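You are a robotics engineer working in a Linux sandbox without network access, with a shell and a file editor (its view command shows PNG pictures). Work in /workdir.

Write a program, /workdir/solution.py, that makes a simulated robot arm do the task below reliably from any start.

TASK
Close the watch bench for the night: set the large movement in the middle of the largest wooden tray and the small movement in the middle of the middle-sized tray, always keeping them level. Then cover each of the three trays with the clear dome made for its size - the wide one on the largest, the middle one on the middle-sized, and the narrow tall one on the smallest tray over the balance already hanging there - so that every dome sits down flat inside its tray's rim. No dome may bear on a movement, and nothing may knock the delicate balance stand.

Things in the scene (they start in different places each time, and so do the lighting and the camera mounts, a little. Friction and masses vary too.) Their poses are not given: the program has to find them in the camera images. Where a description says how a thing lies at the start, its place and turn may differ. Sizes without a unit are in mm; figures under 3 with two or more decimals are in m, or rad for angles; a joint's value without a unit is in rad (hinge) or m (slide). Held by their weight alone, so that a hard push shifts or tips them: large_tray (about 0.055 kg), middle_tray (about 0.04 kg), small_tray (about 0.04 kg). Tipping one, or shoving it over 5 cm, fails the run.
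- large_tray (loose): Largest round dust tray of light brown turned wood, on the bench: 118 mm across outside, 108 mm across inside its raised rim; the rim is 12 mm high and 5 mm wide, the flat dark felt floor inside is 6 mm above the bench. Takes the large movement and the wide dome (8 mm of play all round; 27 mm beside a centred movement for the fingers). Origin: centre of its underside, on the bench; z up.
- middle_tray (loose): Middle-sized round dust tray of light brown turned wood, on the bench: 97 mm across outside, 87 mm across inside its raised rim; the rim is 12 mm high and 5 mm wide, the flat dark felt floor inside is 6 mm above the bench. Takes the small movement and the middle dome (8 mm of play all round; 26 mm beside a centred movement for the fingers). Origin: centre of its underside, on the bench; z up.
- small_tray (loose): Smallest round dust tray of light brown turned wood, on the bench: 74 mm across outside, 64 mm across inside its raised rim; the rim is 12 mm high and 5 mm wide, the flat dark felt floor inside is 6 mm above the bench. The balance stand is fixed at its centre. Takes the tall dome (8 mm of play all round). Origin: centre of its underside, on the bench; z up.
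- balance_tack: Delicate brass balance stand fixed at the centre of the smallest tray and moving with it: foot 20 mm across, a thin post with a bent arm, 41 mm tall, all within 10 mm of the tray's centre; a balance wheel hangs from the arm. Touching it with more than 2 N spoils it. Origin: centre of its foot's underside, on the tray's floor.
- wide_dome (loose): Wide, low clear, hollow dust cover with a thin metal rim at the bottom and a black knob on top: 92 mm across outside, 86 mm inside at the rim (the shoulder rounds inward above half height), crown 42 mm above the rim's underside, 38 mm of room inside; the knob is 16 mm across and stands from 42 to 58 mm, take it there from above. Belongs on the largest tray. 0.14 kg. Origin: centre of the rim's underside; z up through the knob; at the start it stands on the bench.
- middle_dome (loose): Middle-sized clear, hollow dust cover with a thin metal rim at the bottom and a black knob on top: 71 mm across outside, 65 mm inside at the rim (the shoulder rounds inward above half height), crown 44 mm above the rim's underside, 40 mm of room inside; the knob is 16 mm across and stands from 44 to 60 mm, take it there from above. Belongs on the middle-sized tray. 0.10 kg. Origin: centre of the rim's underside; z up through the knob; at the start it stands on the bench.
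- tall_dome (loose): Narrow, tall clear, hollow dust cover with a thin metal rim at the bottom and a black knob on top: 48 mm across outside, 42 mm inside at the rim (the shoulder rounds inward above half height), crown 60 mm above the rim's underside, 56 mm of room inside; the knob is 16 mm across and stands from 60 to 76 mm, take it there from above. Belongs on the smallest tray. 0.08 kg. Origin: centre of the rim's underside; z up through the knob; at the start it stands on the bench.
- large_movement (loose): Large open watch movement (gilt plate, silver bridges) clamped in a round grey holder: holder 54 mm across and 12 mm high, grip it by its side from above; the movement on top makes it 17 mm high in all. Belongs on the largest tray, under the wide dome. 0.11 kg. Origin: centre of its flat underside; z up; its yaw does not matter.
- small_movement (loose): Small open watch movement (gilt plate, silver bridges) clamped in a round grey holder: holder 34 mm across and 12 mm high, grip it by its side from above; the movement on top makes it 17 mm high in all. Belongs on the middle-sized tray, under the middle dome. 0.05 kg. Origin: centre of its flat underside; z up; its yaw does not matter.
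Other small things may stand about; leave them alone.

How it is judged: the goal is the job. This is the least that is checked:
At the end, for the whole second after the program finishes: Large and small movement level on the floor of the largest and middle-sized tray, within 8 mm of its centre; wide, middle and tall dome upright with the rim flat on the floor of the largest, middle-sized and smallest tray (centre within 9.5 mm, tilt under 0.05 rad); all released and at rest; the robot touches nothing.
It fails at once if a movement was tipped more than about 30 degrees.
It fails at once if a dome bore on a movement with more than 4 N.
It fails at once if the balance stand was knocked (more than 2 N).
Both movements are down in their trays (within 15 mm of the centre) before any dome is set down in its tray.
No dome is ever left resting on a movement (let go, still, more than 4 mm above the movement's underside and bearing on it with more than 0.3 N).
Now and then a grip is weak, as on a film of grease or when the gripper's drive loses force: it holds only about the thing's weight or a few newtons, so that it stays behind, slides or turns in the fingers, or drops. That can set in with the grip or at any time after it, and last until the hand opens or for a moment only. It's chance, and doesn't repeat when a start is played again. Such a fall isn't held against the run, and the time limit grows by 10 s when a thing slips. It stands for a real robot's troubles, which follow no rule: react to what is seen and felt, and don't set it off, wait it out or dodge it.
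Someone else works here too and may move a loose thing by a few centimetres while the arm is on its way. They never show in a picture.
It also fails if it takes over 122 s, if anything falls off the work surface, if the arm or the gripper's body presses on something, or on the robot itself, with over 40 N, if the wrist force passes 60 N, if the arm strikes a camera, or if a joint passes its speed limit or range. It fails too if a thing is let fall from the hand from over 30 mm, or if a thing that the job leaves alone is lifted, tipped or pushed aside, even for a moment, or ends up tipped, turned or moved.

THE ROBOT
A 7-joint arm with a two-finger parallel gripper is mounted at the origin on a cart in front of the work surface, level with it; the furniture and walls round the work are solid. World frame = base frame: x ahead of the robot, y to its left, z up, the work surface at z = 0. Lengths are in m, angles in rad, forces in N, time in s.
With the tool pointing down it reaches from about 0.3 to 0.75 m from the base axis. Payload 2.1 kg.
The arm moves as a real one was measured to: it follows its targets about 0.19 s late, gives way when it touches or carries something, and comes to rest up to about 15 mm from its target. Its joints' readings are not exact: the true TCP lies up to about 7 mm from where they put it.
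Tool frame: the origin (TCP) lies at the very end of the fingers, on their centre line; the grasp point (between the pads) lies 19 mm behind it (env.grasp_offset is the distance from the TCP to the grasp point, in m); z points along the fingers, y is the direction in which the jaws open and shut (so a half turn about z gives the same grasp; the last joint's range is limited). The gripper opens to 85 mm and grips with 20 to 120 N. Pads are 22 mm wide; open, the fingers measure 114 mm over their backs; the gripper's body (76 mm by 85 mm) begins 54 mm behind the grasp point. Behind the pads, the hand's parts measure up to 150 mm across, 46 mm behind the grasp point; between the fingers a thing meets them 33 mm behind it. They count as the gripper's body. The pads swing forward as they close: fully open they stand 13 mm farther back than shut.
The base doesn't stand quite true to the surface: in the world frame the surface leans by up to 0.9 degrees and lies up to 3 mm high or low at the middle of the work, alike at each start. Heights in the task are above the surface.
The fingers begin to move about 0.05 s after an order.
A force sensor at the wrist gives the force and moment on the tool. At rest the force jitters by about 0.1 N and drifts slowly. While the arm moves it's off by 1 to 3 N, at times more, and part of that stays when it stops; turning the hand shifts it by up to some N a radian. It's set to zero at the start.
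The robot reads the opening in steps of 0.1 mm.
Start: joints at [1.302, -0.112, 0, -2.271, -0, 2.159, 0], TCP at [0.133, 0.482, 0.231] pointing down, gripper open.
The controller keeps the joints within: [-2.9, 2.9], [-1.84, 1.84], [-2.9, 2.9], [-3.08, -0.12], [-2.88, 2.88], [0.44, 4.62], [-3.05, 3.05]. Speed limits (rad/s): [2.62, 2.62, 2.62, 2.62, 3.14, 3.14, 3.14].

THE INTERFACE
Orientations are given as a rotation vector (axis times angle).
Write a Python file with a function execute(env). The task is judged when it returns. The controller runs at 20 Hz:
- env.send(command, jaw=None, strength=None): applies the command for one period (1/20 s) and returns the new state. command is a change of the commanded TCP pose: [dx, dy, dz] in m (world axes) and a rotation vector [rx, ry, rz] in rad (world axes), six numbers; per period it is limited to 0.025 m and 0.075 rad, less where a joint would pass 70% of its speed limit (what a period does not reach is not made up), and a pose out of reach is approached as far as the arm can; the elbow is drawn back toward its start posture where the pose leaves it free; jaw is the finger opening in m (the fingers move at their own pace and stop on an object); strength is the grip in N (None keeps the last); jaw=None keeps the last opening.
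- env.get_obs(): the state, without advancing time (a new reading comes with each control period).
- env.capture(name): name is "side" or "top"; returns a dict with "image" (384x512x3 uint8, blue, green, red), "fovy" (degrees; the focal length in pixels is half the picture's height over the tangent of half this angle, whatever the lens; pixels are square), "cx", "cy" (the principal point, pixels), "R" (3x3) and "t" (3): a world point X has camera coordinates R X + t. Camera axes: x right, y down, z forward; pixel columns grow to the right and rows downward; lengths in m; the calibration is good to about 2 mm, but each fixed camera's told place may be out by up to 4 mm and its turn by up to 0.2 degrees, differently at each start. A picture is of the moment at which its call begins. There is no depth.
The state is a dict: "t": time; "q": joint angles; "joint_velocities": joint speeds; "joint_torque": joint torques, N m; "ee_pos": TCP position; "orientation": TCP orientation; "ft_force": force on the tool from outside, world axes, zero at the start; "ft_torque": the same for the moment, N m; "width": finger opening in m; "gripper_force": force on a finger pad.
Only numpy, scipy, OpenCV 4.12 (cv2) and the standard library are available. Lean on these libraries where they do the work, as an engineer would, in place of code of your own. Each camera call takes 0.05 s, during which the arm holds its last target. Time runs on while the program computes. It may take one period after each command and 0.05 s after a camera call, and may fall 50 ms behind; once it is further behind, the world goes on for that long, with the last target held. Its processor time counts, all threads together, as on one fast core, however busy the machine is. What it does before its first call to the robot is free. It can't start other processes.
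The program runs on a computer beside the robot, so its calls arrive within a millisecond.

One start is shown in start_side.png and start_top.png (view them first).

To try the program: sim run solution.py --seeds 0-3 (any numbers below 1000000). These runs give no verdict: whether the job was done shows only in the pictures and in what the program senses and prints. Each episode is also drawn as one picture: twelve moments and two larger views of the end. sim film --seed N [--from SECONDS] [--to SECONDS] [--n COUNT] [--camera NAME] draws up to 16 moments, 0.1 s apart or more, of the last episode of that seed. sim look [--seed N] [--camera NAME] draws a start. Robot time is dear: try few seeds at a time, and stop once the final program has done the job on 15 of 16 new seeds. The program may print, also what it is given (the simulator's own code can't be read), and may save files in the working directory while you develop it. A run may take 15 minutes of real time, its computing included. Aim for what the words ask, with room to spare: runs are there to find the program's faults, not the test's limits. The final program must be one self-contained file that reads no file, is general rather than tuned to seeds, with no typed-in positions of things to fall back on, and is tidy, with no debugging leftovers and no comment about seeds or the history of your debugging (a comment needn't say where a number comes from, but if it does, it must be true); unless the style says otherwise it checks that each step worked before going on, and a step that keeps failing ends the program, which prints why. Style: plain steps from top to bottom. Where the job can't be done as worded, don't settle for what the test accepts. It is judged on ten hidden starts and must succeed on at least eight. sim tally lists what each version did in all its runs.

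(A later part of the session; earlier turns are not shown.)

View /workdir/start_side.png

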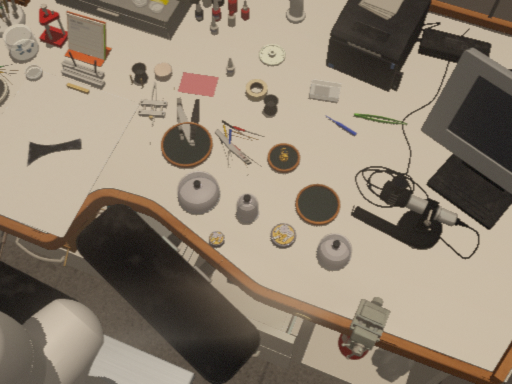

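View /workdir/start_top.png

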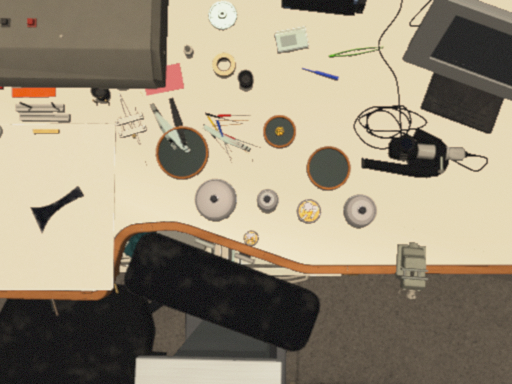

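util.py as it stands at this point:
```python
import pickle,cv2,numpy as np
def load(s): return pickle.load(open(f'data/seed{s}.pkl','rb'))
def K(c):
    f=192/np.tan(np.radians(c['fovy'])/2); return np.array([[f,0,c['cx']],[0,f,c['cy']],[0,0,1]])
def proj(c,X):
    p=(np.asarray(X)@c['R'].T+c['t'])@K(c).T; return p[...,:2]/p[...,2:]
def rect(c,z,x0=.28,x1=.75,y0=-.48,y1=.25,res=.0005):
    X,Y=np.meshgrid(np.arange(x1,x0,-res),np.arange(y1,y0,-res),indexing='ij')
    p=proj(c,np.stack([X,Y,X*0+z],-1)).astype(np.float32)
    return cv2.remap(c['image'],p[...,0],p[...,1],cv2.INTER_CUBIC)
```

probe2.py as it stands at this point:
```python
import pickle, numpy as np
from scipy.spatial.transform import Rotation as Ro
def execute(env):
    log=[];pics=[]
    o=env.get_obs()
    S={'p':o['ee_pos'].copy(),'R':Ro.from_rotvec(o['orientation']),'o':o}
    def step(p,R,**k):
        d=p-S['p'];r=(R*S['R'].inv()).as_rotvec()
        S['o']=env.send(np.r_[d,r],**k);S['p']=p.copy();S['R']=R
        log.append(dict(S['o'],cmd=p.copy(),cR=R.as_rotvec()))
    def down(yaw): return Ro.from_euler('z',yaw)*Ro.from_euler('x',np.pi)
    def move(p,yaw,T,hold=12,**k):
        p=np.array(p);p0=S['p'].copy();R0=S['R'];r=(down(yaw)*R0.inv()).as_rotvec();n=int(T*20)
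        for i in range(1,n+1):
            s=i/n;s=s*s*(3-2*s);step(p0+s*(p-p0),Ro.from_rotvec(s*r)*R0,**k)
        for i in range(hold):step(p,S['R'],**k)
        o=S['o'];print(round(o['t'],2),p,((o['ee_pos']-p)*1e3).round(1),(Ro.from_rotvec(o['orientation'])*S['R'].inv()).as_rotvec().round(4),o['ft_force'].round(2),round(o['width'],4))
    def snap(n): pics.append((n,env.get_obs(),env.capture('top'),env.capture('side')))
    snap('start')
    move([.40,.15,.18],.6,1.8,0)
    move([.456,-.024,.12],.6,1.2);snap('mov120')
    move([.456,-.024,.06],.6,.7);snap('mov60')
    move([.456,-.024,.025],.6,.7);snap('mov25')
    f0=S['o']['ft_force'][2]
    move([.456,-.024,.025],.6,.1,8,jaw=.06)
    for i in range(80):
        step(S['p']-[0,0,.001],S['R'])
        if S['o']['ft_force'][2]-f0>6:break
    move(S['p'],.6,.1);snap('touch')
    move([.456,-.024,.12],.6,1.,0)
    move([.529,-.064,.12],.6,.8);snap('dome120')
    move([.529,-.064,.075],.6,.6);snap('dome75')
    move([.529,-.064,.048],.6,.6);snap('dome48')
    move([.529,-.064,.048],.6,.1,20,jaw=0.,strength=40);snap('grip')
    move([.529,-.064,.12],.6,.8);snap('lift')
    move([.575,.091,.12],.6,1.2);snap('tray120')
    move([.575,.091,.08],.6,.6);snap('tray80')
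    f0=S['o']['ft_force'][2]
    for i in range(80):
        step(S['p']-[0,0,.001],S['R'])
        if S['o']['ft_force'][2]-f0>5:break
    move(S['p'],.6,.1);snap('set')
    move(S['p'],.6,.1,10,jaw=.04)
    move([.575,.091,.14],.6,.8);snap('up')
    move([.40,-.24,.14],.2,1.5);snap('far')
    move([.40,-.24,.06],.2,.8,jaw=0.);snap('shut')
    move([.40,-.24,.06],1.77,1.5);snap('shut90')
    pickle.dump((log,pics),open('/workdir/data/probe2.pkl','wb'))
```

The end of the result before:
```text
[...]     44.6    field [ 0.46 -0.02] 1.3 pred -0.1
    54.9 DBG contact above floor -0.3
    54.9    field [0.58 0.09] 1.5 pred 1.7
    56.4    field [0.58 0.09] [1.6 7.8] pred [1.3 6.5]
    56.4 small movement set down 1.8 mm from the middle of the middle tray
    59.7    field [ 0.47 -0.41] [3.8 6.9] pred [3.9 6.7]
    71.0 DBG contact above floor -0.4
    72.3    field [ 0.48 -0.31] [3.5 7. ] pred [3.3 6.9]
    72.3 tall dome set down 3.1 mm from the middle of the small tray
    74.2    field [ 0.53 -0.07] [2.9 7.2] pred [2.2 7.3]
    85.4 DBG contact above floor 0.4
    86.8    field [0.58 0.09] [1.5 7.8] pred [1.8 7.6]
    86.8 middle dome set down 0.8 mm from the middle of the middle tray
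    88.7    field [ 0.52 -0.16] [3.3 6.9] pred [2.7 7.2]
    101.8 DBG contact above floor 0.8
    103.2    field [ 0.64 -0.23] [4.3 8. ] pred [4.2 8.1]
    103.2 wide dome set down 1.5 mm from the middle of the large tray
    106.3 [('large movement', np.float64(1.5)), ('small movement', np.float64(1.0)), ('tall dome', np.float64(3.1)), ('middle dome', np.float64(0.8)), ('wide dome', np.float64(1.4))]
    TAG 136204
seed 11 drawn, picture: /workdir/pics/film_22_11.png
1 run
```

```bash
cd /workdir; cat > plot.py <<'E'
import sys,pickle,cv2,numpy as np
log,pics=pickle.load(open(f'data/run{sys.argv[1]}.pkl','rb'));a,b=float(sys.argv[2]),float(sys.argv[3])
L=[l for l in log if a<=l['t']<=b];t=np.array([l['t'] for l in L]);g=lambda k:np.array([l[k] for l in L])
W=1700;rows=[('z mm',np.c_[g('target')[:,2],g('ee_pos')[:,2]]*1e3,-20,180),('err vs expected',(g('ee_pos')-g('exp')[:,:3])*1e3,-8,8),('bias',g('bias')[:,:3]*1e3,-15,15),('force',g('ft_force'),-4,10),('width,pad',np.c_[g('width')*1e3,g('gripper_force')],0,90)]
ims=[]
for n,v,lo,hi in rows:
    im=np.full((230,W,3),255,np.uint8);X=((t-a)/(b-a)*W).astype(int);Y=lambda u:(230*(hi-u)/(hi-lo))
    for s in range(int(a),int(b)+1):
        x=int((s-a)/(b-a)*W);cv2.line(im,(x,0),(x,230),(225,)*3);cv2.putText(im,str(s),(x,225),0,.4,(0,0,0))
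    cv2.line(im,(0,int(Y(0))),(W,int(Y(0))),(170,)*3)
    for k in range(v.shape[1]):cv2.polylines(im,[np.c_[X,Y(v[:,k])].astype(np.int32)],False,[(0,0,255),(0,160,0),(255,0,0)][k])
    cv2.putText(im,f'{n} [{lo},{hi}]',(5,15),0,.5,(0,0,0));im[0]=0;ims.append(im)
cv2.imwrite('pics/plot.png',np.vstack(ims))
E
cat > crops.py <<'E'
import sys
from util import *
log,pics=pickle.load(open(f'data/run{sys.argv[1]}.pkl','rb'));a,b=float(sys.argv[2]),float(sys.argv[3])
ims=[]
for n,o,c in pics:
    if not a<=o['t']<=b: continue
    if o['ee_pos'][1]>.3: im=cv2.resize(c['image'][60:330,110:410],(300,300))
    else:
        u,v=proj(c,o['ee_pos']);im=cv2.resize(cv2.getRectSubPix(c['image'],(100,100),(round(u),round(v)+18)),None,fx=3,fy=3,interpolation=cv2.INTER_CUBIC)
    cv2.putText(im,'%.1f'%o['t'],(5,20),0,.6,(255,0,0),2);ims.append(im)
ims+=[ims[0]*0]*(-len(ims)%6)
cv2.imwrite('pics/crops.png',np.vstack([np.hstack(ims[i:i+6]) for i in range(0,len(ims),6)]))
E
python3 plot.py 11 0 24; python3 crops.py 11 0 200
```

View /workdir/pics/plot.png

View /workdir/pics/crops.png

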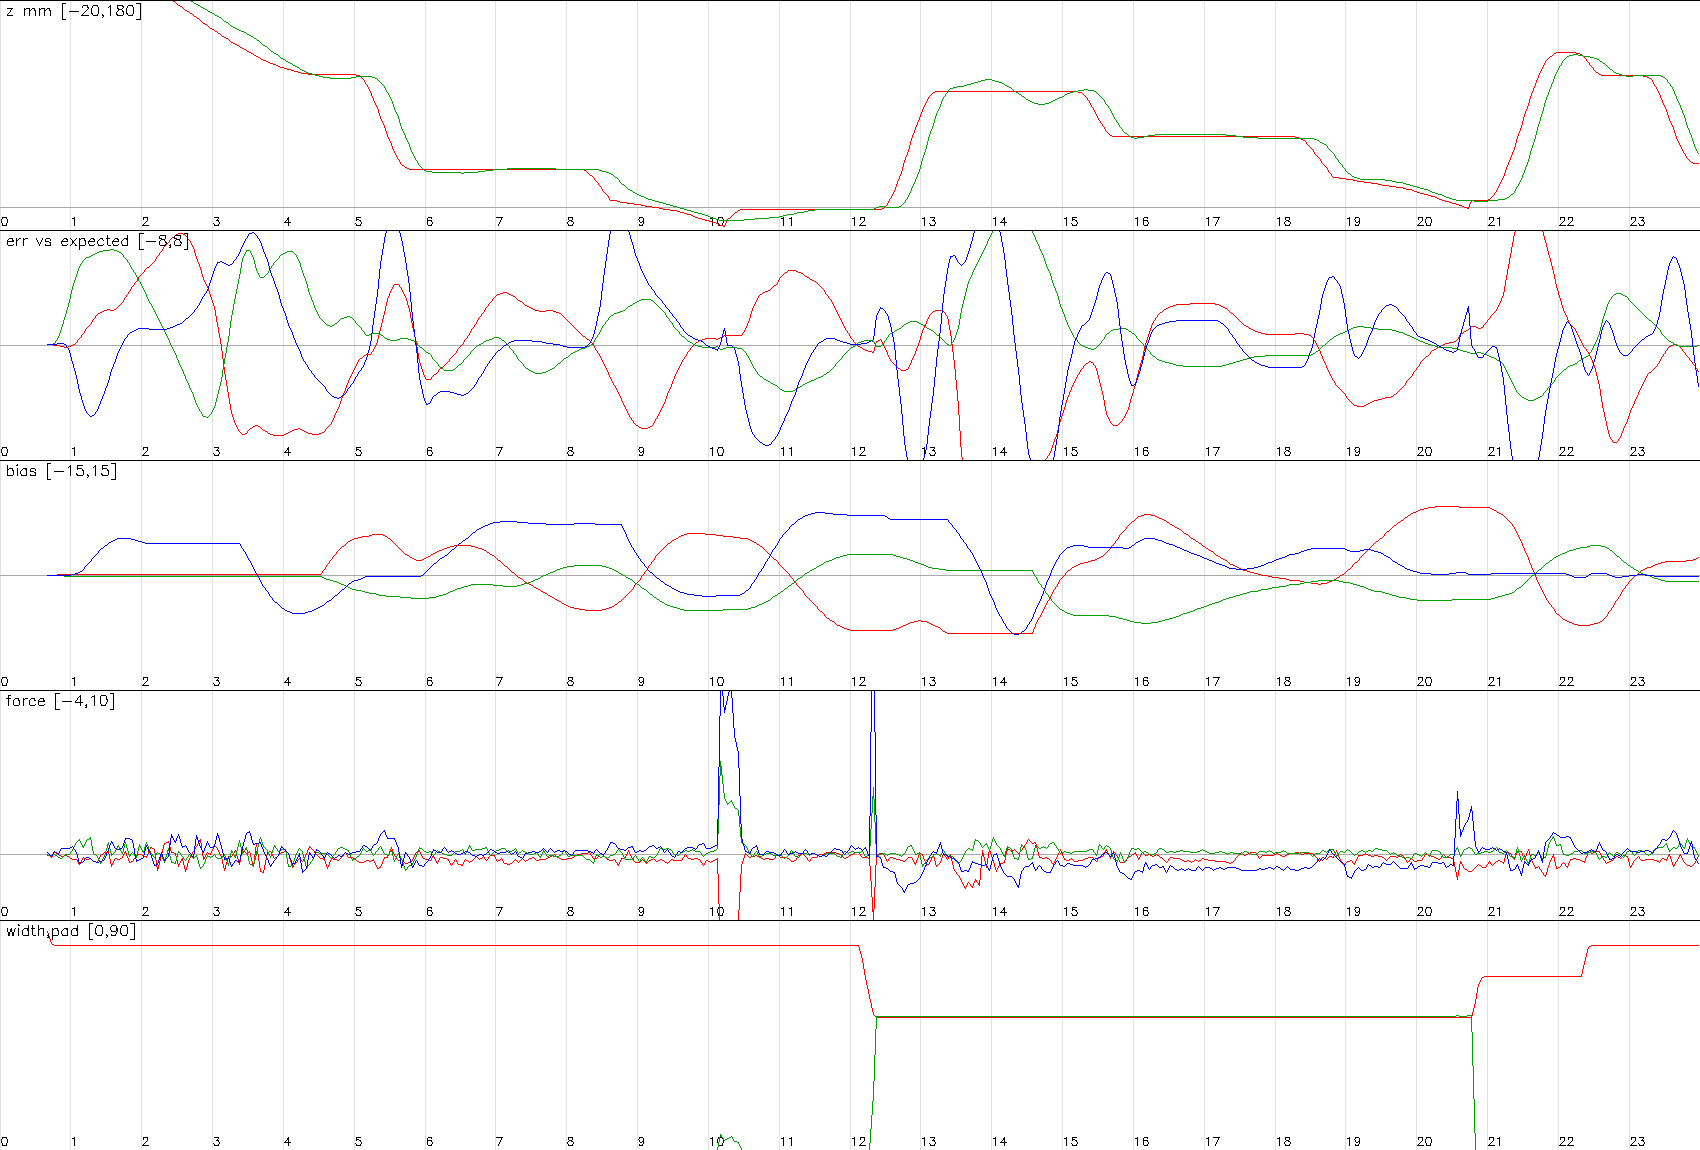

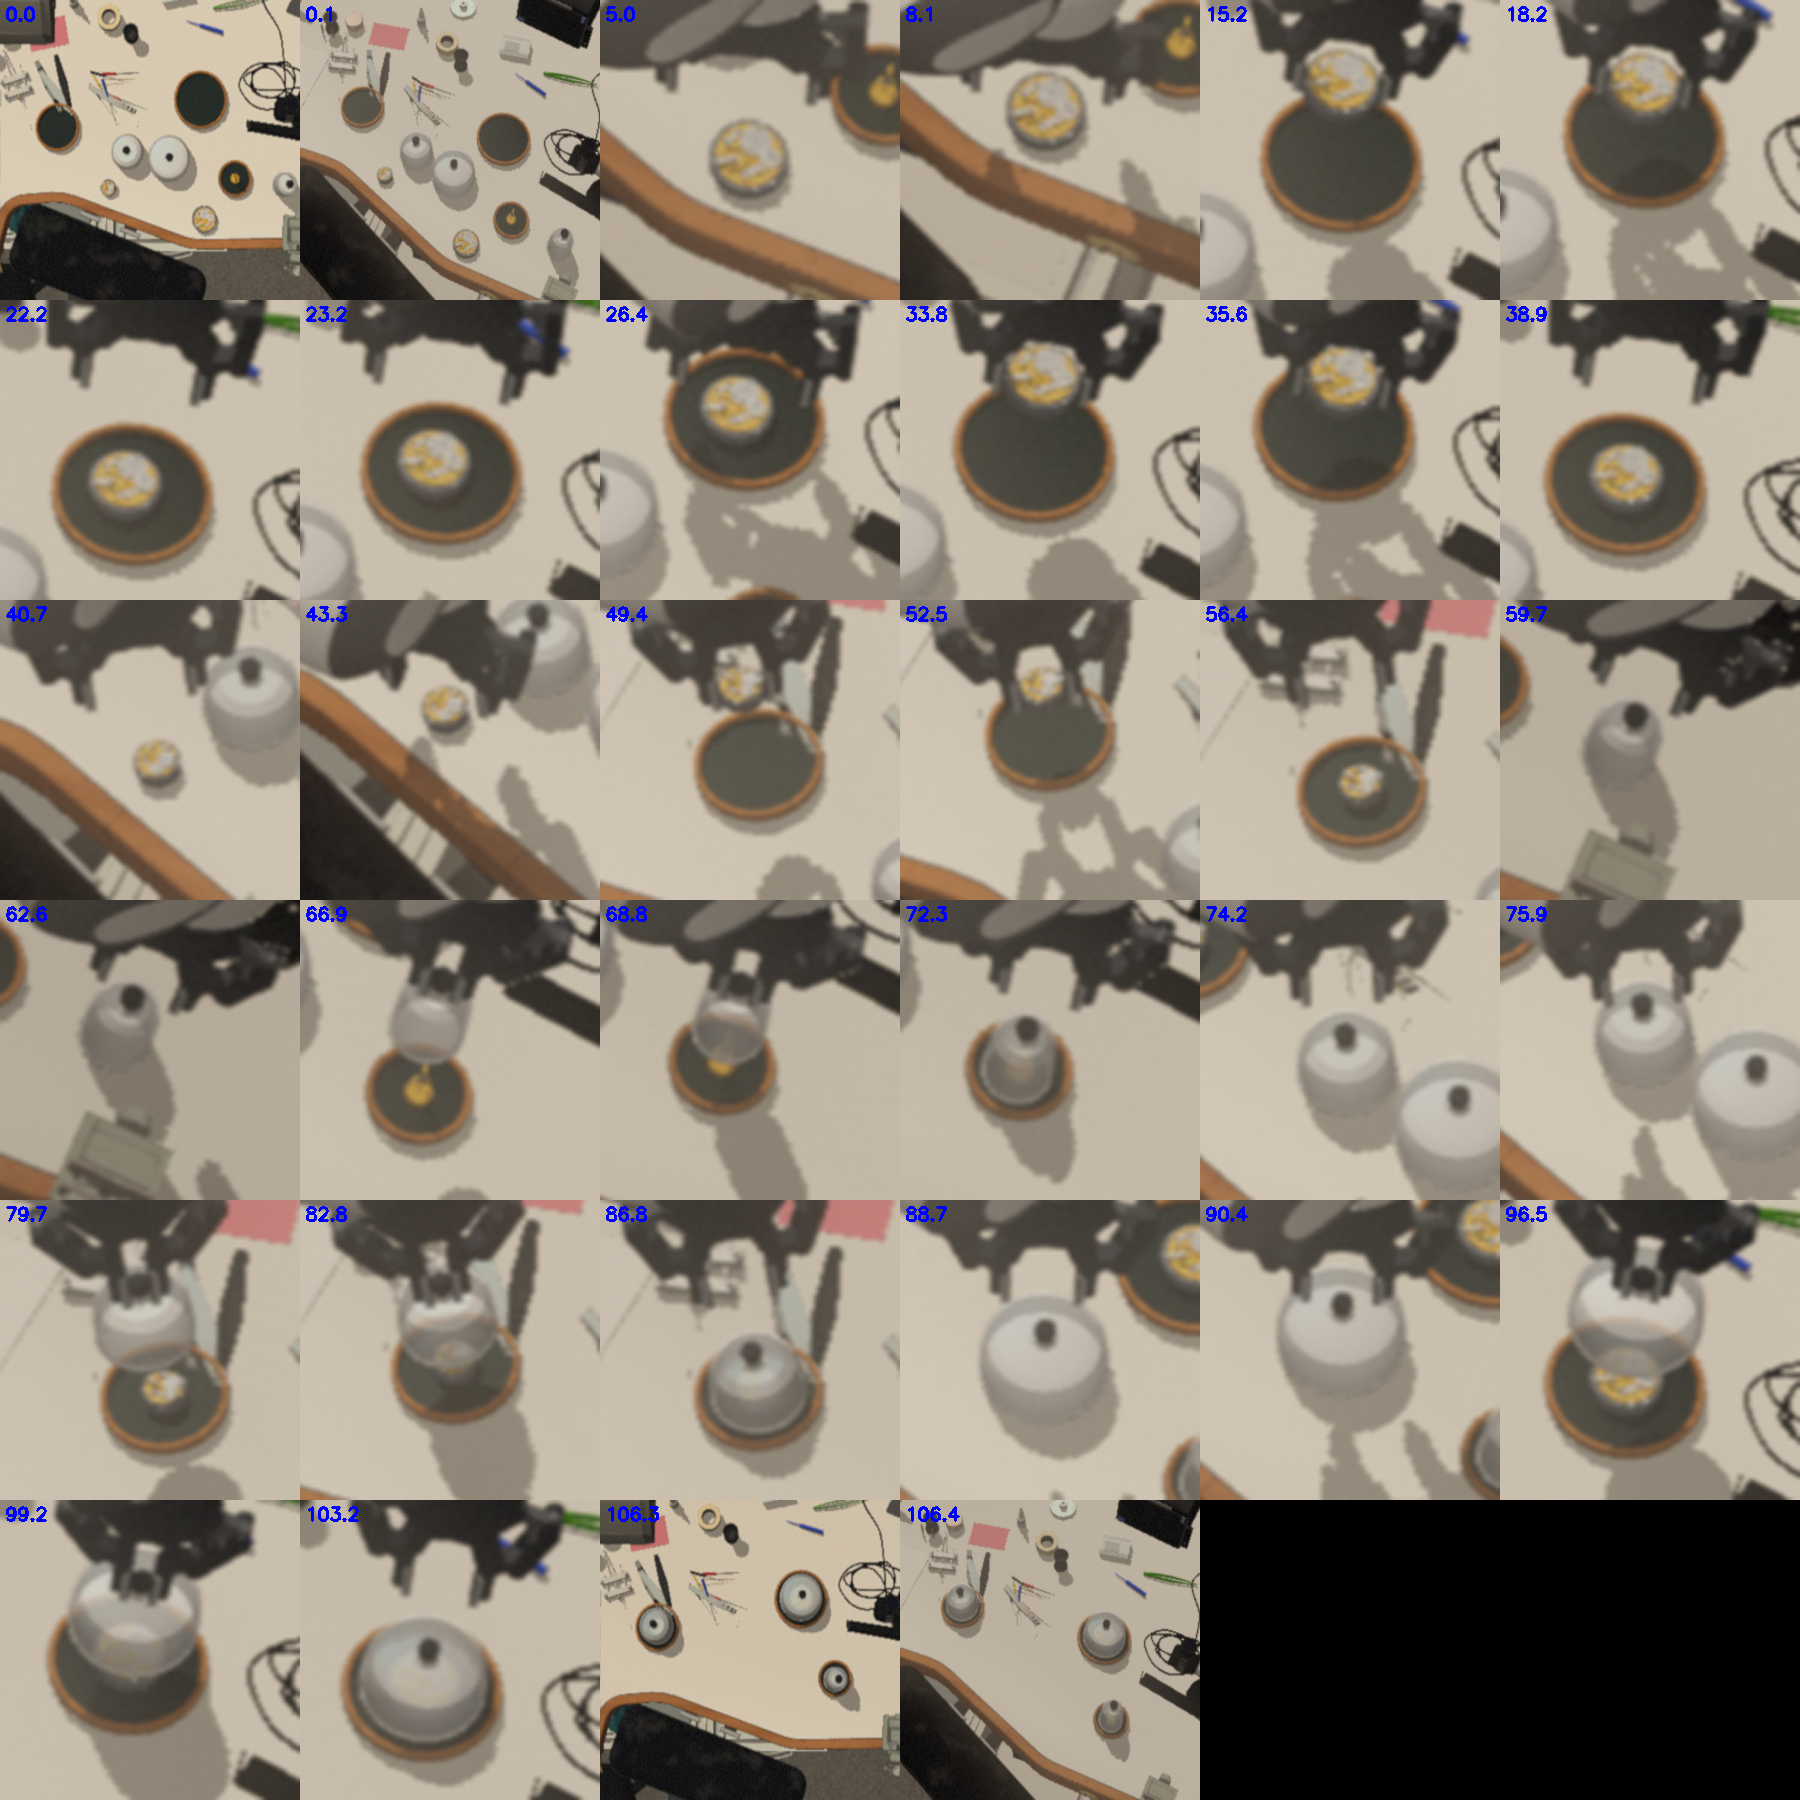

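```bash
cd /workdir; cat > kin.py <<'E'
import numpy as np
from scipy.spatial.transform import Rotation as Ro
A=[0,0,0,.0825,-.0825,0,.088];D=[.333,0,.316,0,.384,0,0];AL=np.pi/2*np.array([0,-1,1,1,-1,1,1])
def fk(q,L=.107+.156):
    T=np.eye(4);z=[];p=[]
    for a,d,al,t in zip(A,D,AL,q):
        c,s,ca,sa=np.cos(t),np.sin(t),np.cos(al),np.sin(al)
        T=T@np.array([[c,-s,0,a],[s*ca,c*ca,-sa,-d*sa],[s*sa,c*sa,ca,d*ca],[0,0,0,1]]);z.append(T[:3,2]);p.append(T[:3,3])
    x=T[:3,3]+L*T[:3,2];z=np.array(z)
    return x,T[:3,:3],np.r_[np.cross(z,x-np.array(p)).T,z.T]
E
python3 - <<'E'
from kin import *
import pickle
np.set_printoptions(precision=4,suppress=True,linewidth=180)
log,_=pickle.load(open('data/run11.pkl','rb'))
for l in log[::400]: x,R,J=fk(l['q']);print(x-l['ee_pos'],(Ro.from_matrix(R).inv()*Ro.from_rotvec(l['orientation'])).as_rotvec(),l['q'])
X=[];Y=[];E=[]
for i in range(2,len(log)-2):
    l=log[i]
    if abs(l['ft_force']).max()>2 or log[i+1]['t']-log[i-2]['t']>.16: continue
    x,R,J=fk(l['q']);v=l['joint_velocities'];a=(log[i+1]['joint_velocities']-log[i-1]['joint_velocities'])/.1
    m=log[i];Rc=Ro.from_rotvec(m['bias'][3:])*Ro.from_euler('xz',[np.pi,m['target'][3]])
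    e=np.r_[m['target'][:3]+m['bias'][:3]-l['ee_pos'],(Rc*Ro.from_rotvec(l['orientation']).inv()).as_rotvec()]
    E.append(np.r_[l['t'],np.linalg.pinv(J)@e,v,a])
    if abs(v[[1,3,5]]).min()<.01: continue
    W=np.array([1,1,1,.3,.3,.3])
    X.append(W[:,None]*np.c_[J*v,J*a,J*np.tanh(v/.006),J]);Y.append(e*W)
X=np.vstack(X);Y=np.concatenate(Y);c=np.linalg.lstsq(X,Y,rcond=1e-4)[0];print(c.reshape(-1,7),(X@c-Y).reshape(-1,6).std(0),Y.reshape(-1,6).std(0))
E=np.array(E)
import cv2
ims=[]
for j in range(7):
    im=np.full((450,450,3),255,np.uint8);cv2.line(im,(225,0),(225,450),(200,)*3);cv2.line(im,(0,225),(450,225),(200,)*3)
    for v,e,a in zip(E[:,8+j],E[:,1+j],E[:,15+j]): cv2.circle(im,(int(225+v*225/.15),int(225-(e-c[7+j]*a)*225/.05)),1,(0,0,0),-1)
    ims.append(im)
ims.append(ims[0]*0);cv2.imwrite('pics/plot.png',np.vstack([np.hstack(ims[:4]),np.hstack(ims[4:])]))
E
```

View /workdir/pics/plot.png

```text
[-0.     -0.      0.0174] [ 0. -0.  0.] [ 1.302  -0.1117 -0.0002 -2.2703  0.      2.1592 -0.    ]
[-0.      0.      0.0174] [0. 0. 0.] [-0.341   0.7249  0.007  -1.6828 -0.0092  2.4096 -0.5545]
[-0.     -0.0001  0.0174] [0. 0. 0.] [-0.1863 -0.0366  0.1153 -2.5253  0.0137  2.4892 -0.5432]
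[-0.     -0.      0.0174] [0. 0. 0.] [-0.6229  0.4444 -0.1094 -1.9129  0.071   2.3537 -0.7195]
[0.     0.0001 0.0174] [0. 0. 0.] [ 0.0959  0.3117  0.0535 -2.0691 -0.0339  2.3789 -0.4703]
[-0.0001  0.      0.0174] [0. 0. 0.] [-0.3367  0.6455 -0.0139 -1.6863  0.0128  2.336  -0.5798]
[[ 0.147   0.2589  0.2035  0.254   0.1518  0.2597  0.1698]
 [ 0.008   0.0229  0.0111  0.0193  0.0004  0.0174  0.007 ]
 [ 0.0031 -0.0021 -0.0006 -0.0002  0.0194  0.0109  0.0166]
 [-0.008  -0.0043  0.0078 -0.0036 -0.0024  0.0008  0.0028]] [0.0051 0.0032 0.0046 0.0034 0.0028 0.0027] [0.0232 0.0245 0.0181 0.0048 0.0048 0.0125]
```

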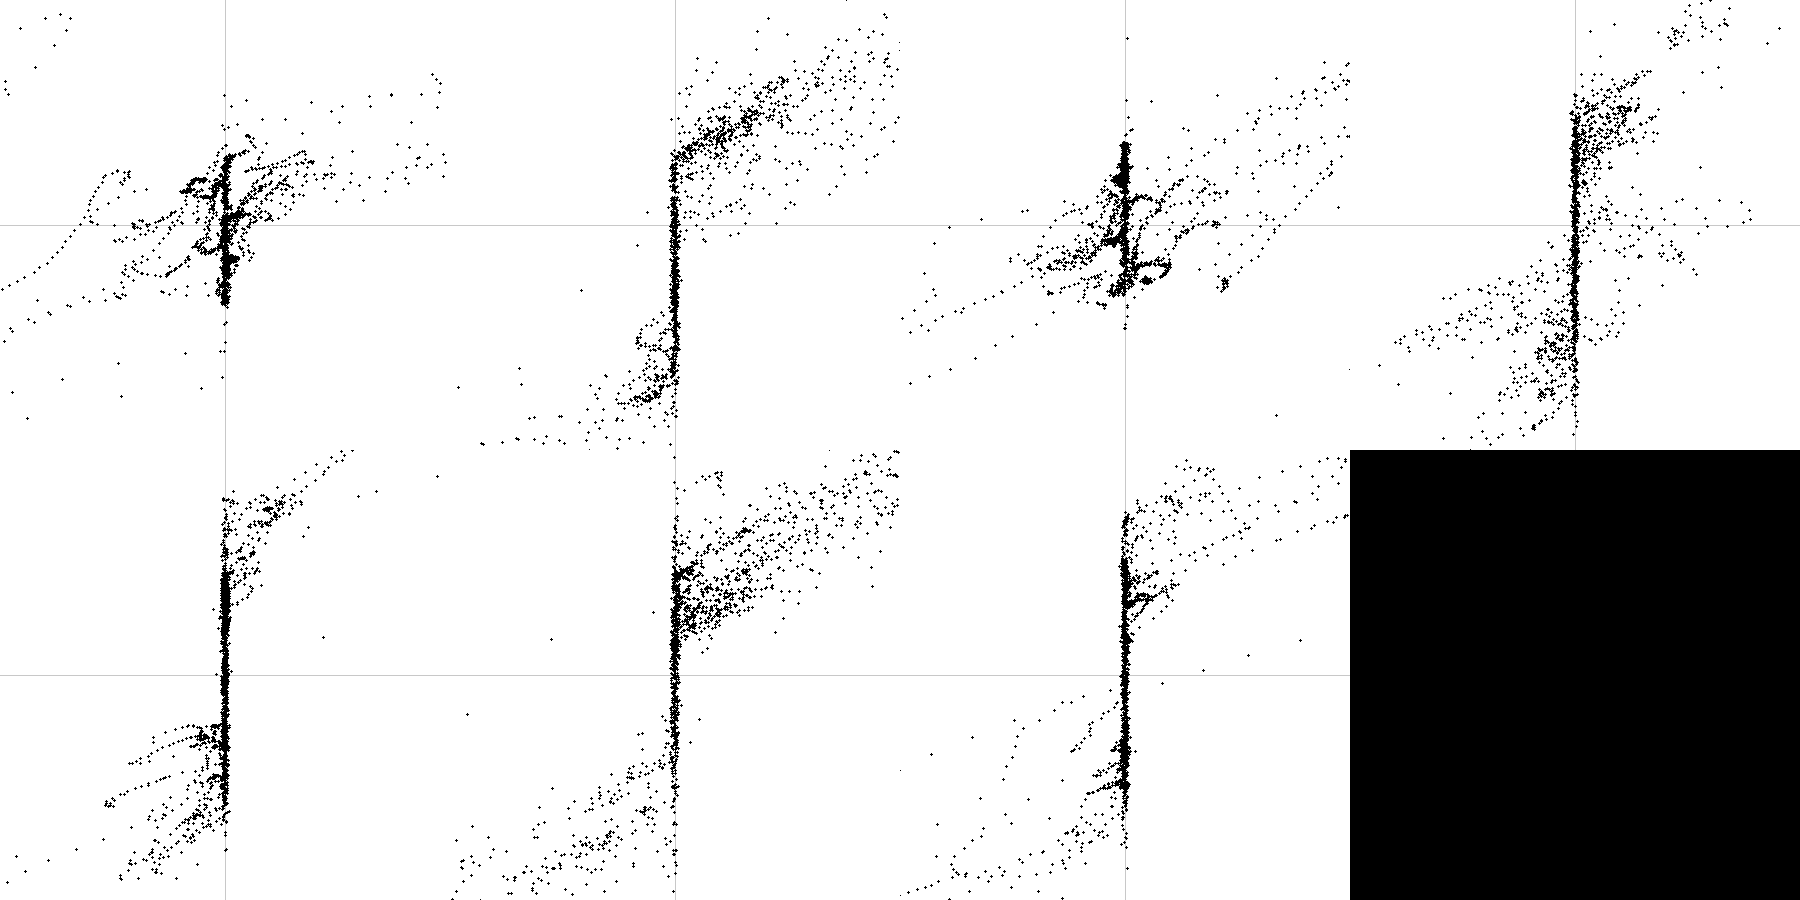

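```bash
cd /workdir; cat > toy.py <<'E'
from kin import *
import pickle,itertools
L=.107+.156+.0174
H=np.array([.006,.008,.006,.012,.02,.012,.018]);TAU=np.array([.14,.21,.17,.21,.14,.21,.15]);M=np.array([.009,.02,.011,.017,.003,.012,.005])
Q0=np.array([1.302,-.112,0,-2.271,0,2.159,0])
class Toy:
    def __init__(s,q,delay=3,hs=1): s.q=q.copy();s.qc=q.copy();s.v=q*0;s.t=0;s.buf=[q.copy()]*delay;s.H=H*hs;x,R,_=fk(q,L);s.x=x;s.R=Ro.from_matrix(R)
    def get_obs(s):
        x,R,_=fk(s.q,L);return dict(t=s.t,q=s.q,ee_pos=x+np.random.randn(3)*3e-5,orientation=Ro.from_matrix(R).as_rotvec(),width=.08,gripper_force=0,ft_force=np.zeros(3))
    def send(s,c,**k):
        s.x=s.x+c[:3];s.R=Ro.from_rotvec(c[3:])*s.R;q0=s.qc.copy()
        for _ in range(2):
            x,R,J=fk(s.qc,L);s.qc=s.qc+np.linalg.pinv(J)@np.r_[s.x-x,(s.R*Ro.from_matrix(R).inv()).as_rotvec()]
        for i in range(10):
            s.buf.append(q0+(s.qc-q0)*(i+1)/10);qc=s.buf.pop(0);dt=.005
            v=s.v+dt*(qc-s.q-TAU*s.v)/M;s.v=np.sign(v)*np.maximum(abs(v)-dt*s.H/M,0);s.q=s.q+dt*s.v
        s.t+=.05;return s.get_obs()
def down(y):return Ro.from_euler('xz',[np.pi,y])
def run(kp,ki,kd,delay,hs=1):
    env=Toy(np.array([-.186,-.037,.115,-2.525,.014,2.489,-.543]),delay,hs);o=env.get_obs();p=o['ee_pos'].copy();R=Ro.from_rotvec(o['orientation'])
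    yaw=.5;T=[p.copy()]
    def mv(g,d,h=0):
        a=T[-1]
        for s in np.linspace(0,1,int(d*20)+1)[1:]:T.append(a+(np.array(g)-a)*s*s*(3-2*s))
        T.extend([T[-1]]*h)
    marks=[]
    for x,y in((.42,-.23),(.63,-.2),(.47,-.03),(.57,.1)):
        mv([*T[-1][:2],.12],.8);mv([x,y,.12],1.2,8);a=len(T)
        while T[-1][2]>.0:T.append(T[-1]-[0,0,np.clip(.02+5*(T[-1][2]-.01),.02,min(.1,.015*(len(T)-a+1)))*.05])
        marks.append((a,len(T)))
    e1=e2=p.copy();I=np.zeros(6);last=np.zeros(6);u=np.zeros(6);cp,cR=p.copy(),R;E=[];Z=[]
    for t in T:
        P=t+u[:3];RR=Ro.from_rotvec(u[3:])*down(yaw);o=env.send(np.r_[P-cp,(RR*cR.inv()).as_rotvec()]);cp,cR=P,RR
        e1=e1+.33*(t-e1);e2=e2+.33*(e1-e2)
        e=np.r_[e2-o['ee_pos'],(down(yaw)*Ro.from_rotvec(o['orientation']).inv()).as_rotvec()]
        I+=ki*e;u=I+kp*e+kd*(e-last);last=e;E.append(e*1e3);Z.append(o['ee_pos'][2])
    E=np.array(E);Z=np.array(Z);h=np.linalg.norm(E[:,:2],axis=1)
    return np.round([max(h[a-1] for a,b in marks),max(h[a:b][Z[a:b]<.07].max() for a,b in marks),max(h[b-5:b].max() for a,b in marks),max(abs(E[b-5:b,2]).max() for a,b in marks),max(h[b:b+14].max() for a,b in marks[:-1]),abs(E[40:,2]).max(),abs(E[40:,3:5]).max()],1)
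if __name__=='__main__':
  print('hover, descent<70, end xy, end z, lift xy, max z, tilt')
  for g in[(0,.11,0),(1,.2,0),(1,.25,2),(1.5,.3,2),(2,.35,3),(2,.5,4),(3,.5,5)]:print(g,run(*g,3),run(*g,10))
E
python3 toy.py
```

```text
hover, descent<70, end xy, end z, lift xy, max z, tilt
(0, 0.11, 0) [ 6.5  7.9  5.6  7.4  5.3 14.7 18.7] [12.7  9.9  9.5 14.   5.3 20.  21.7]
(1, 0.2, 0) [ 2.8  5.1  4.9  2.8  4.  11.4 12.4] [ 3.2  6.7  6.3  5.8  3.9 15.  15.7]
(1, 0.25, 2) [ 2.3  4.6  4.4  2.4  4.9  9.4 10.9] [ 2.   4.9  4.6  3.5  4.9 12.5 12. ]
(1.5, 0.3, 2) [ 1.8  4.2  3.5  1.9  5.7  7.2 12.4] [ 2.   4.9  3.   2.1  6.3 10.8 17.7]
(2, 0.35, 3) [ 1.2  3.8  2.8  1.9  5.   6.1 10.6] [1035.6 1326.8 1326.8  993.4 1278.9 1170.1 2918.7]
(2, 0.5, 4) [ 680.2 1083.4 1030.7  931.1 1330.4 1195.5 2997.8] [1187.1 1134.8 1384.8 1155.3 1048.6 1192.6 3076.3]
(3, 0.5, 5) [ 980.5 1000.  1221.1  614.2 1044.  1180.1 3081. ] [1379.5 1472.4 1119.3 1191.7 1565.1 1191.7 3129.6]
```

```bash
cd /workdir; sed -i 's/^    return np.round/    if dbg:\n        for a,b in marks[:2]:print(np.c_[Z[a-8:b+8]*1e3,E[a-8:b+8]].round(1))\n    return np.round/; s/delay,hs=1):$/delay,hs=1,dbg=0):/' toy.py; python3 -c "
from toy import *
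np.set_printoptions(suppress=True)
run(1.5,.3,2,3,dbg=1)"; python3 - <<'E'
# validate the toy on the probe's open-loop commands
from toy import *
log,_=pickle.load(open('data/probe2.pkl','rb'))
for delay in(0,3,6,10,14):
    env=Toy(Q0,delay);o=env.get_obs();cp=o['ee_pos'];cR=Ro.from_rotvec(o['orientation']);E=[];t=log[0]['t']-.05
    for l in log:
        if l['t']>8.7:break
        for _ in range(round((l['t']-t)/.05)-1):env.send(np.zeros(6))
        t=l['t'];R=Ro.from_rotvec(l['cR']);o=env.send(np.r_[l['cmd']-cp,(R*cR.inv()).as_rotvec()]);cp,cR=l['cmd'],R;E.append(o['ee_pos']-l['ee_pos'])
    print(delay,np.sqrt((np.array(E)**2).mean(0))*1e3)
E
```

```text
[[119.5   0.3   0.1   0.5   0.8  -0.3   1.5]
 [119.6  -0.1  -0.4   0.4   1.   -0.6   1. ]
 [119.6  -0.4  -1.    0.4   1.2  -0.8   0.1]
 [119.6  -0.6  -1.6   0.4   1.4  -0.9  -1.1]
 [119.8  -0.6  -1.9   0.2   1.5  -0.9  -2. ]
 [119.9  -0.6  -2.    0.1   1.6  -0.8  -2.4]
 [120.   -0.5  -1.8   0.    1.7  -0.7  -2.3]
 [120.   -0.5  -1.6  -0.    1.8  -0.6  -2.2]
 [120.   -0.4  -1.4  -0.1   1.9  -0.6  -2.4]
 [120.   -0.4  -1.4  -0.3   1.9  -0.7  -2.7]
 [119.6  -0.2  -1.3  -0.6   1.7  -1.3  -3.1]
 [118.9   0.2  -1.3  -0.8   1.1  -2.8  -3.5]
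 [117.7   0.7  -1.3  -1.1   0.3  -4.9  -4. ]
 [116.1   1.   -1.2  -1.5  -0.   -6.3  -4.6]
 [114.    0.8  -0.8  -1.9   0.7  -6.1  -5.5]
 [111.4   0.1  -0.   -2.5   2.4  -4.7  -6.7]
 [108.3  -0.9   0.7  -2.8   4.   -2.6  -7.5]
 [104.6  -1.9   1.3  -3.1   4.7  -0.2  -6.6]
 [100.5  -2.5   1.9  -3.1   4.7   1.4  -5.2]
 [ 95.8  -2.7   2.1  -2.8   4.5   1.8  -4.4]
 [ 90.6  -2.4   2.2  -2.2   4.2   1.4  -4. ]
 [ 85.4  -1.9   2.1  -1.6   3.4   0.8  -3.1]
 [ 80.   -1.4   1.9  -1.    2.4   0.3  -1.7]
 [ 74.9  -0.8   1.8  -0.8   1.7  -0.1  -0.7]
 [ 69.8  -0.4   1.8  -0.5   1.5  -0.3  -0.2]
 [ 64.7  -0.2   1.8  -0.3   1.4  -0.3   0.4]
 [ 59.7  -0.1   1.7  -0.3   1.1  -0.1   0.9]
 [ 54.8  -0.1   1.5  -0.3   0.8   0.1   1. ]
 [ 49.8  -0.2   1.3  -0.3   0.7   0.1   0.6]
 [ 44.7  -0.2   1.1  -0.2   0.5   0.    0.3]
 [ 39.5  -0.1   0.8   0.1   0.2  -0.2   0.4]
 [ 34.4   0.4   0.5   0.5  -0.3  -0.8   0.4]
 [ 29.2   0.8   0.3   1.2  -0.7  -1.7   0.3]
 [ 24.4   1.4  -0.1   2.   -1.1  -2.9   0.1]
 [ 20.3   1.9  -0.5   2.5  -1.6  -4.2  -0.1]
 [ 16.9   2.4  -0.9   2.9  -2.1  -5.2  -0.1]
 [ 14.1   2.7  -1.1   3.   -2.4  -5.8  -0.1]
 [ 12.    3.   -1.3   2.9  -2.6  -6.   -0.2]
 [ 10.3   3.2  -1.3   2.6  -2.6  -5.9  -0.2]
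 [  8.9   3.3  -1.4   2.3  -2.6  -5.7  -0. ]
 [  7.8   3.2  -1.5   1.9  -2.5  -5.4   0.1]
 [  6.6   3.   -1.6   1.7  -2.4  -4.9   0. ]
 [  5.6   2.8  -1.4   1.4  -2.2  -4.3  -0.1]
 [  4.7   2.4  -1.2   1.1  -1.9  -3.7  -0.2]
 [  3.8   2.   -0.9   0.8  -1.5  -3.   -0. ]
 [  2.9   1.7  -0.7   0.7  -1.2  -2.4   0.1]
 [  2.    1.3  -0.6   0.7  -0.9  -1.9   0. ]
 [  1.3   1.1  -0.6   1.3  -0.8  -1.9  -0.2]
 [  1.2   1.   -0.6   2.2  -0.7  -1.9  -0.3]
 [  1.6   0.7  -0.4   3.6  -0.5  -1.1  -0.3]
 [  3.6   0.2  -0.4   5.   -0.4   0.1  -0.3]
 [  7.2  -0.4  -0.1   5.9  -1.2   1.2   0.3]
 [ 13.1  -1.1   0.2   6.   -2.4   2.1   0.9]
 [ 21.1  -1.7   0.8   5.1  -2.6   2.8  -0.7]]
[[119.   -2.3   1.7   1.    2.5  -0.7  -2.4]
 [119.   -2.1   1.8   1.    2.1  -0.5  -2. ]
 [119.   -1.7   1.9   1.    1.8  -0.4  -1.6]
 [119.2  -1.    1.9   0.8   1.6  -0.4  -1.1]
 [119.5  -0.3   1.8   0.5   1.4  -0.4  -0.7]
 [119.9   0.2   1.6   0.1   1.2  -0.3  -0.5]
 [120.3   0.6   1.3  -0.3   1.   -0.1  -0.4]
 [120.6   0.7   1.1  -0.6   0.8   0.1  -0.3]
 [120.7   0.8   1.   -0.8   0.8   0.3  -0.3]
 [120.6   0.8   0.8  -0.9   0.7   0.4  -0.2]
 [120.2   0.7   0.8  -1.2   0.5   0.3  -0.1]
 [119.4   0.9   0.6  -1.3   0.1  -0.6  -0. ]
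 [118.    1.4   0.3  -1.3  -0.7  -2.6  -0.1]
 [116.    1.9  -0.   -1.4  -1.5  -4.9  -0.2]
 [113.7   2.   -0.2  -1.6  -2.   -6.1  -0.2]
 [111.    1.6  -0.1  -2.   -1.9  -5.4  -0.2]
 [107.7   0.7  -0.   -2.3  -1.3  -3.5  -0.2]
 [104.1  -0.4   0.2  -2.6  -0.6  -1.1  -0.2]
 [100.2  -1.2   0.5  -2.9   0.1   1.1  -0.1]
 [ 96.   -2.    0.6  -3.    0.5   2.6  -0. ]
 [ 91.5  -2.5   0.6  -3.    0.7   3.4   0. ]
 [ 86.4  -2.5   0.5  -2.7   0.7   3.4   0.1]
 [ 81.2  -2.2   0.4  -2.2   0.6   3.    0.2]
 [ 75.9  -2.    0.2  -1.7   0.4   2.4   0.2]
 [ 70.5  -1.6   0.   -1.2   0.2   1.8   0.3]
 [ 65.3  -1.3  -0.2  -1.    0.1   1.3   0.4]
 [ 60.1  -1.1  -0.3  -0.7  -0.    1.    0.5]
 [ 55.1  -1.   -0.5  -0.7  -0.1   0.8   0.5]
 [ 50.   -1.   -0.6  -0.5  -0.1   0.7   0.6]
 [ 44.9  -0.9  -0.7  -0.4  -0.1   0.6   0.6]
 [ 39.7  -0.7  -0.9  -0.1  -0.2   0.2   0.7]
 [ 34.5  -0.5  -1.    0.3  -0.4  -0.3   0.7]
 [ 29.4  -0.1  -1.2   1.   -0.6  -1.1   0.8]
 [ 24.7   0.4  -1.4   1.7  -0.8  -2.    0.8]
 [ 20.5   0.8  -1.6   2.3  -1.1  -3.    0.8]
 [ 16.9   1.3  -1.8   2.8  -1.3  -4.    0.8]
 [ 14.1   1.6  -1.9   3.   -1.5  -4.6   0.9]
 [ 11.9   1.8  -2.    2.9  -1.6  -5.    0.9]
 [ 10.1   1.9  -2.1   2.8  -1.6  -5.1   0.9]
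 [  8.8   1.9  -2.1   2.4  -1.6  -5.    1. ]
 [  7.6   2.1  -2.    2.1  -1.5  -4.8   1.2]
 [  6.4   2.2  -1.9   1.9  -1.5  -4.7   1.5]
 [  5.2   2.3  -1.7   1.8  -1.5  -4.7   1.8]
 [  4.1   2.3  -1.6   1.7  -1.4  -4.6   2.1]
 [  3.1   2.2  -1.3   1.6  -1.4  -4.3   2.3]
 [  2.2   1.8  -1.1   1.4  -1.2  -3.7   2.4]
 [  1.4   1.5  -1.    1.3  -1.1  -3.1   2.5]
 [  0.8   1.2  -1.    1.8  -1.   -2.6   2.5]
 [  0.7   1.   -0.8   2.7  -1.   -2.3   2.7]
 [  1.1   0.9  -0.6   4.2  -0.8  -1.8   2.8]
 [  2.7   0.3  -0.5   5.8  -0.5  -0.4   2.8]
 [  6.3  -0.3  -0.4   6.9  -0.3   0.8   2.8]
 [ 12.   -0.9  -0.3   7.1  -0.5   1.6   2.8]
 [ 19.9  -1.6  -0.3   6.2  -0.8   2.3   2.8]]
0 [2.38166083 3.93383368 3.13835348]
3 [2.53944035 3.87462199 3.13761864]
6 [3.14991365 4.48911406 3.24034092]
10 [4.336987   6.00920715 3.5332584 ]
14 [5.61896916 7.8960862  3.96720393]
```

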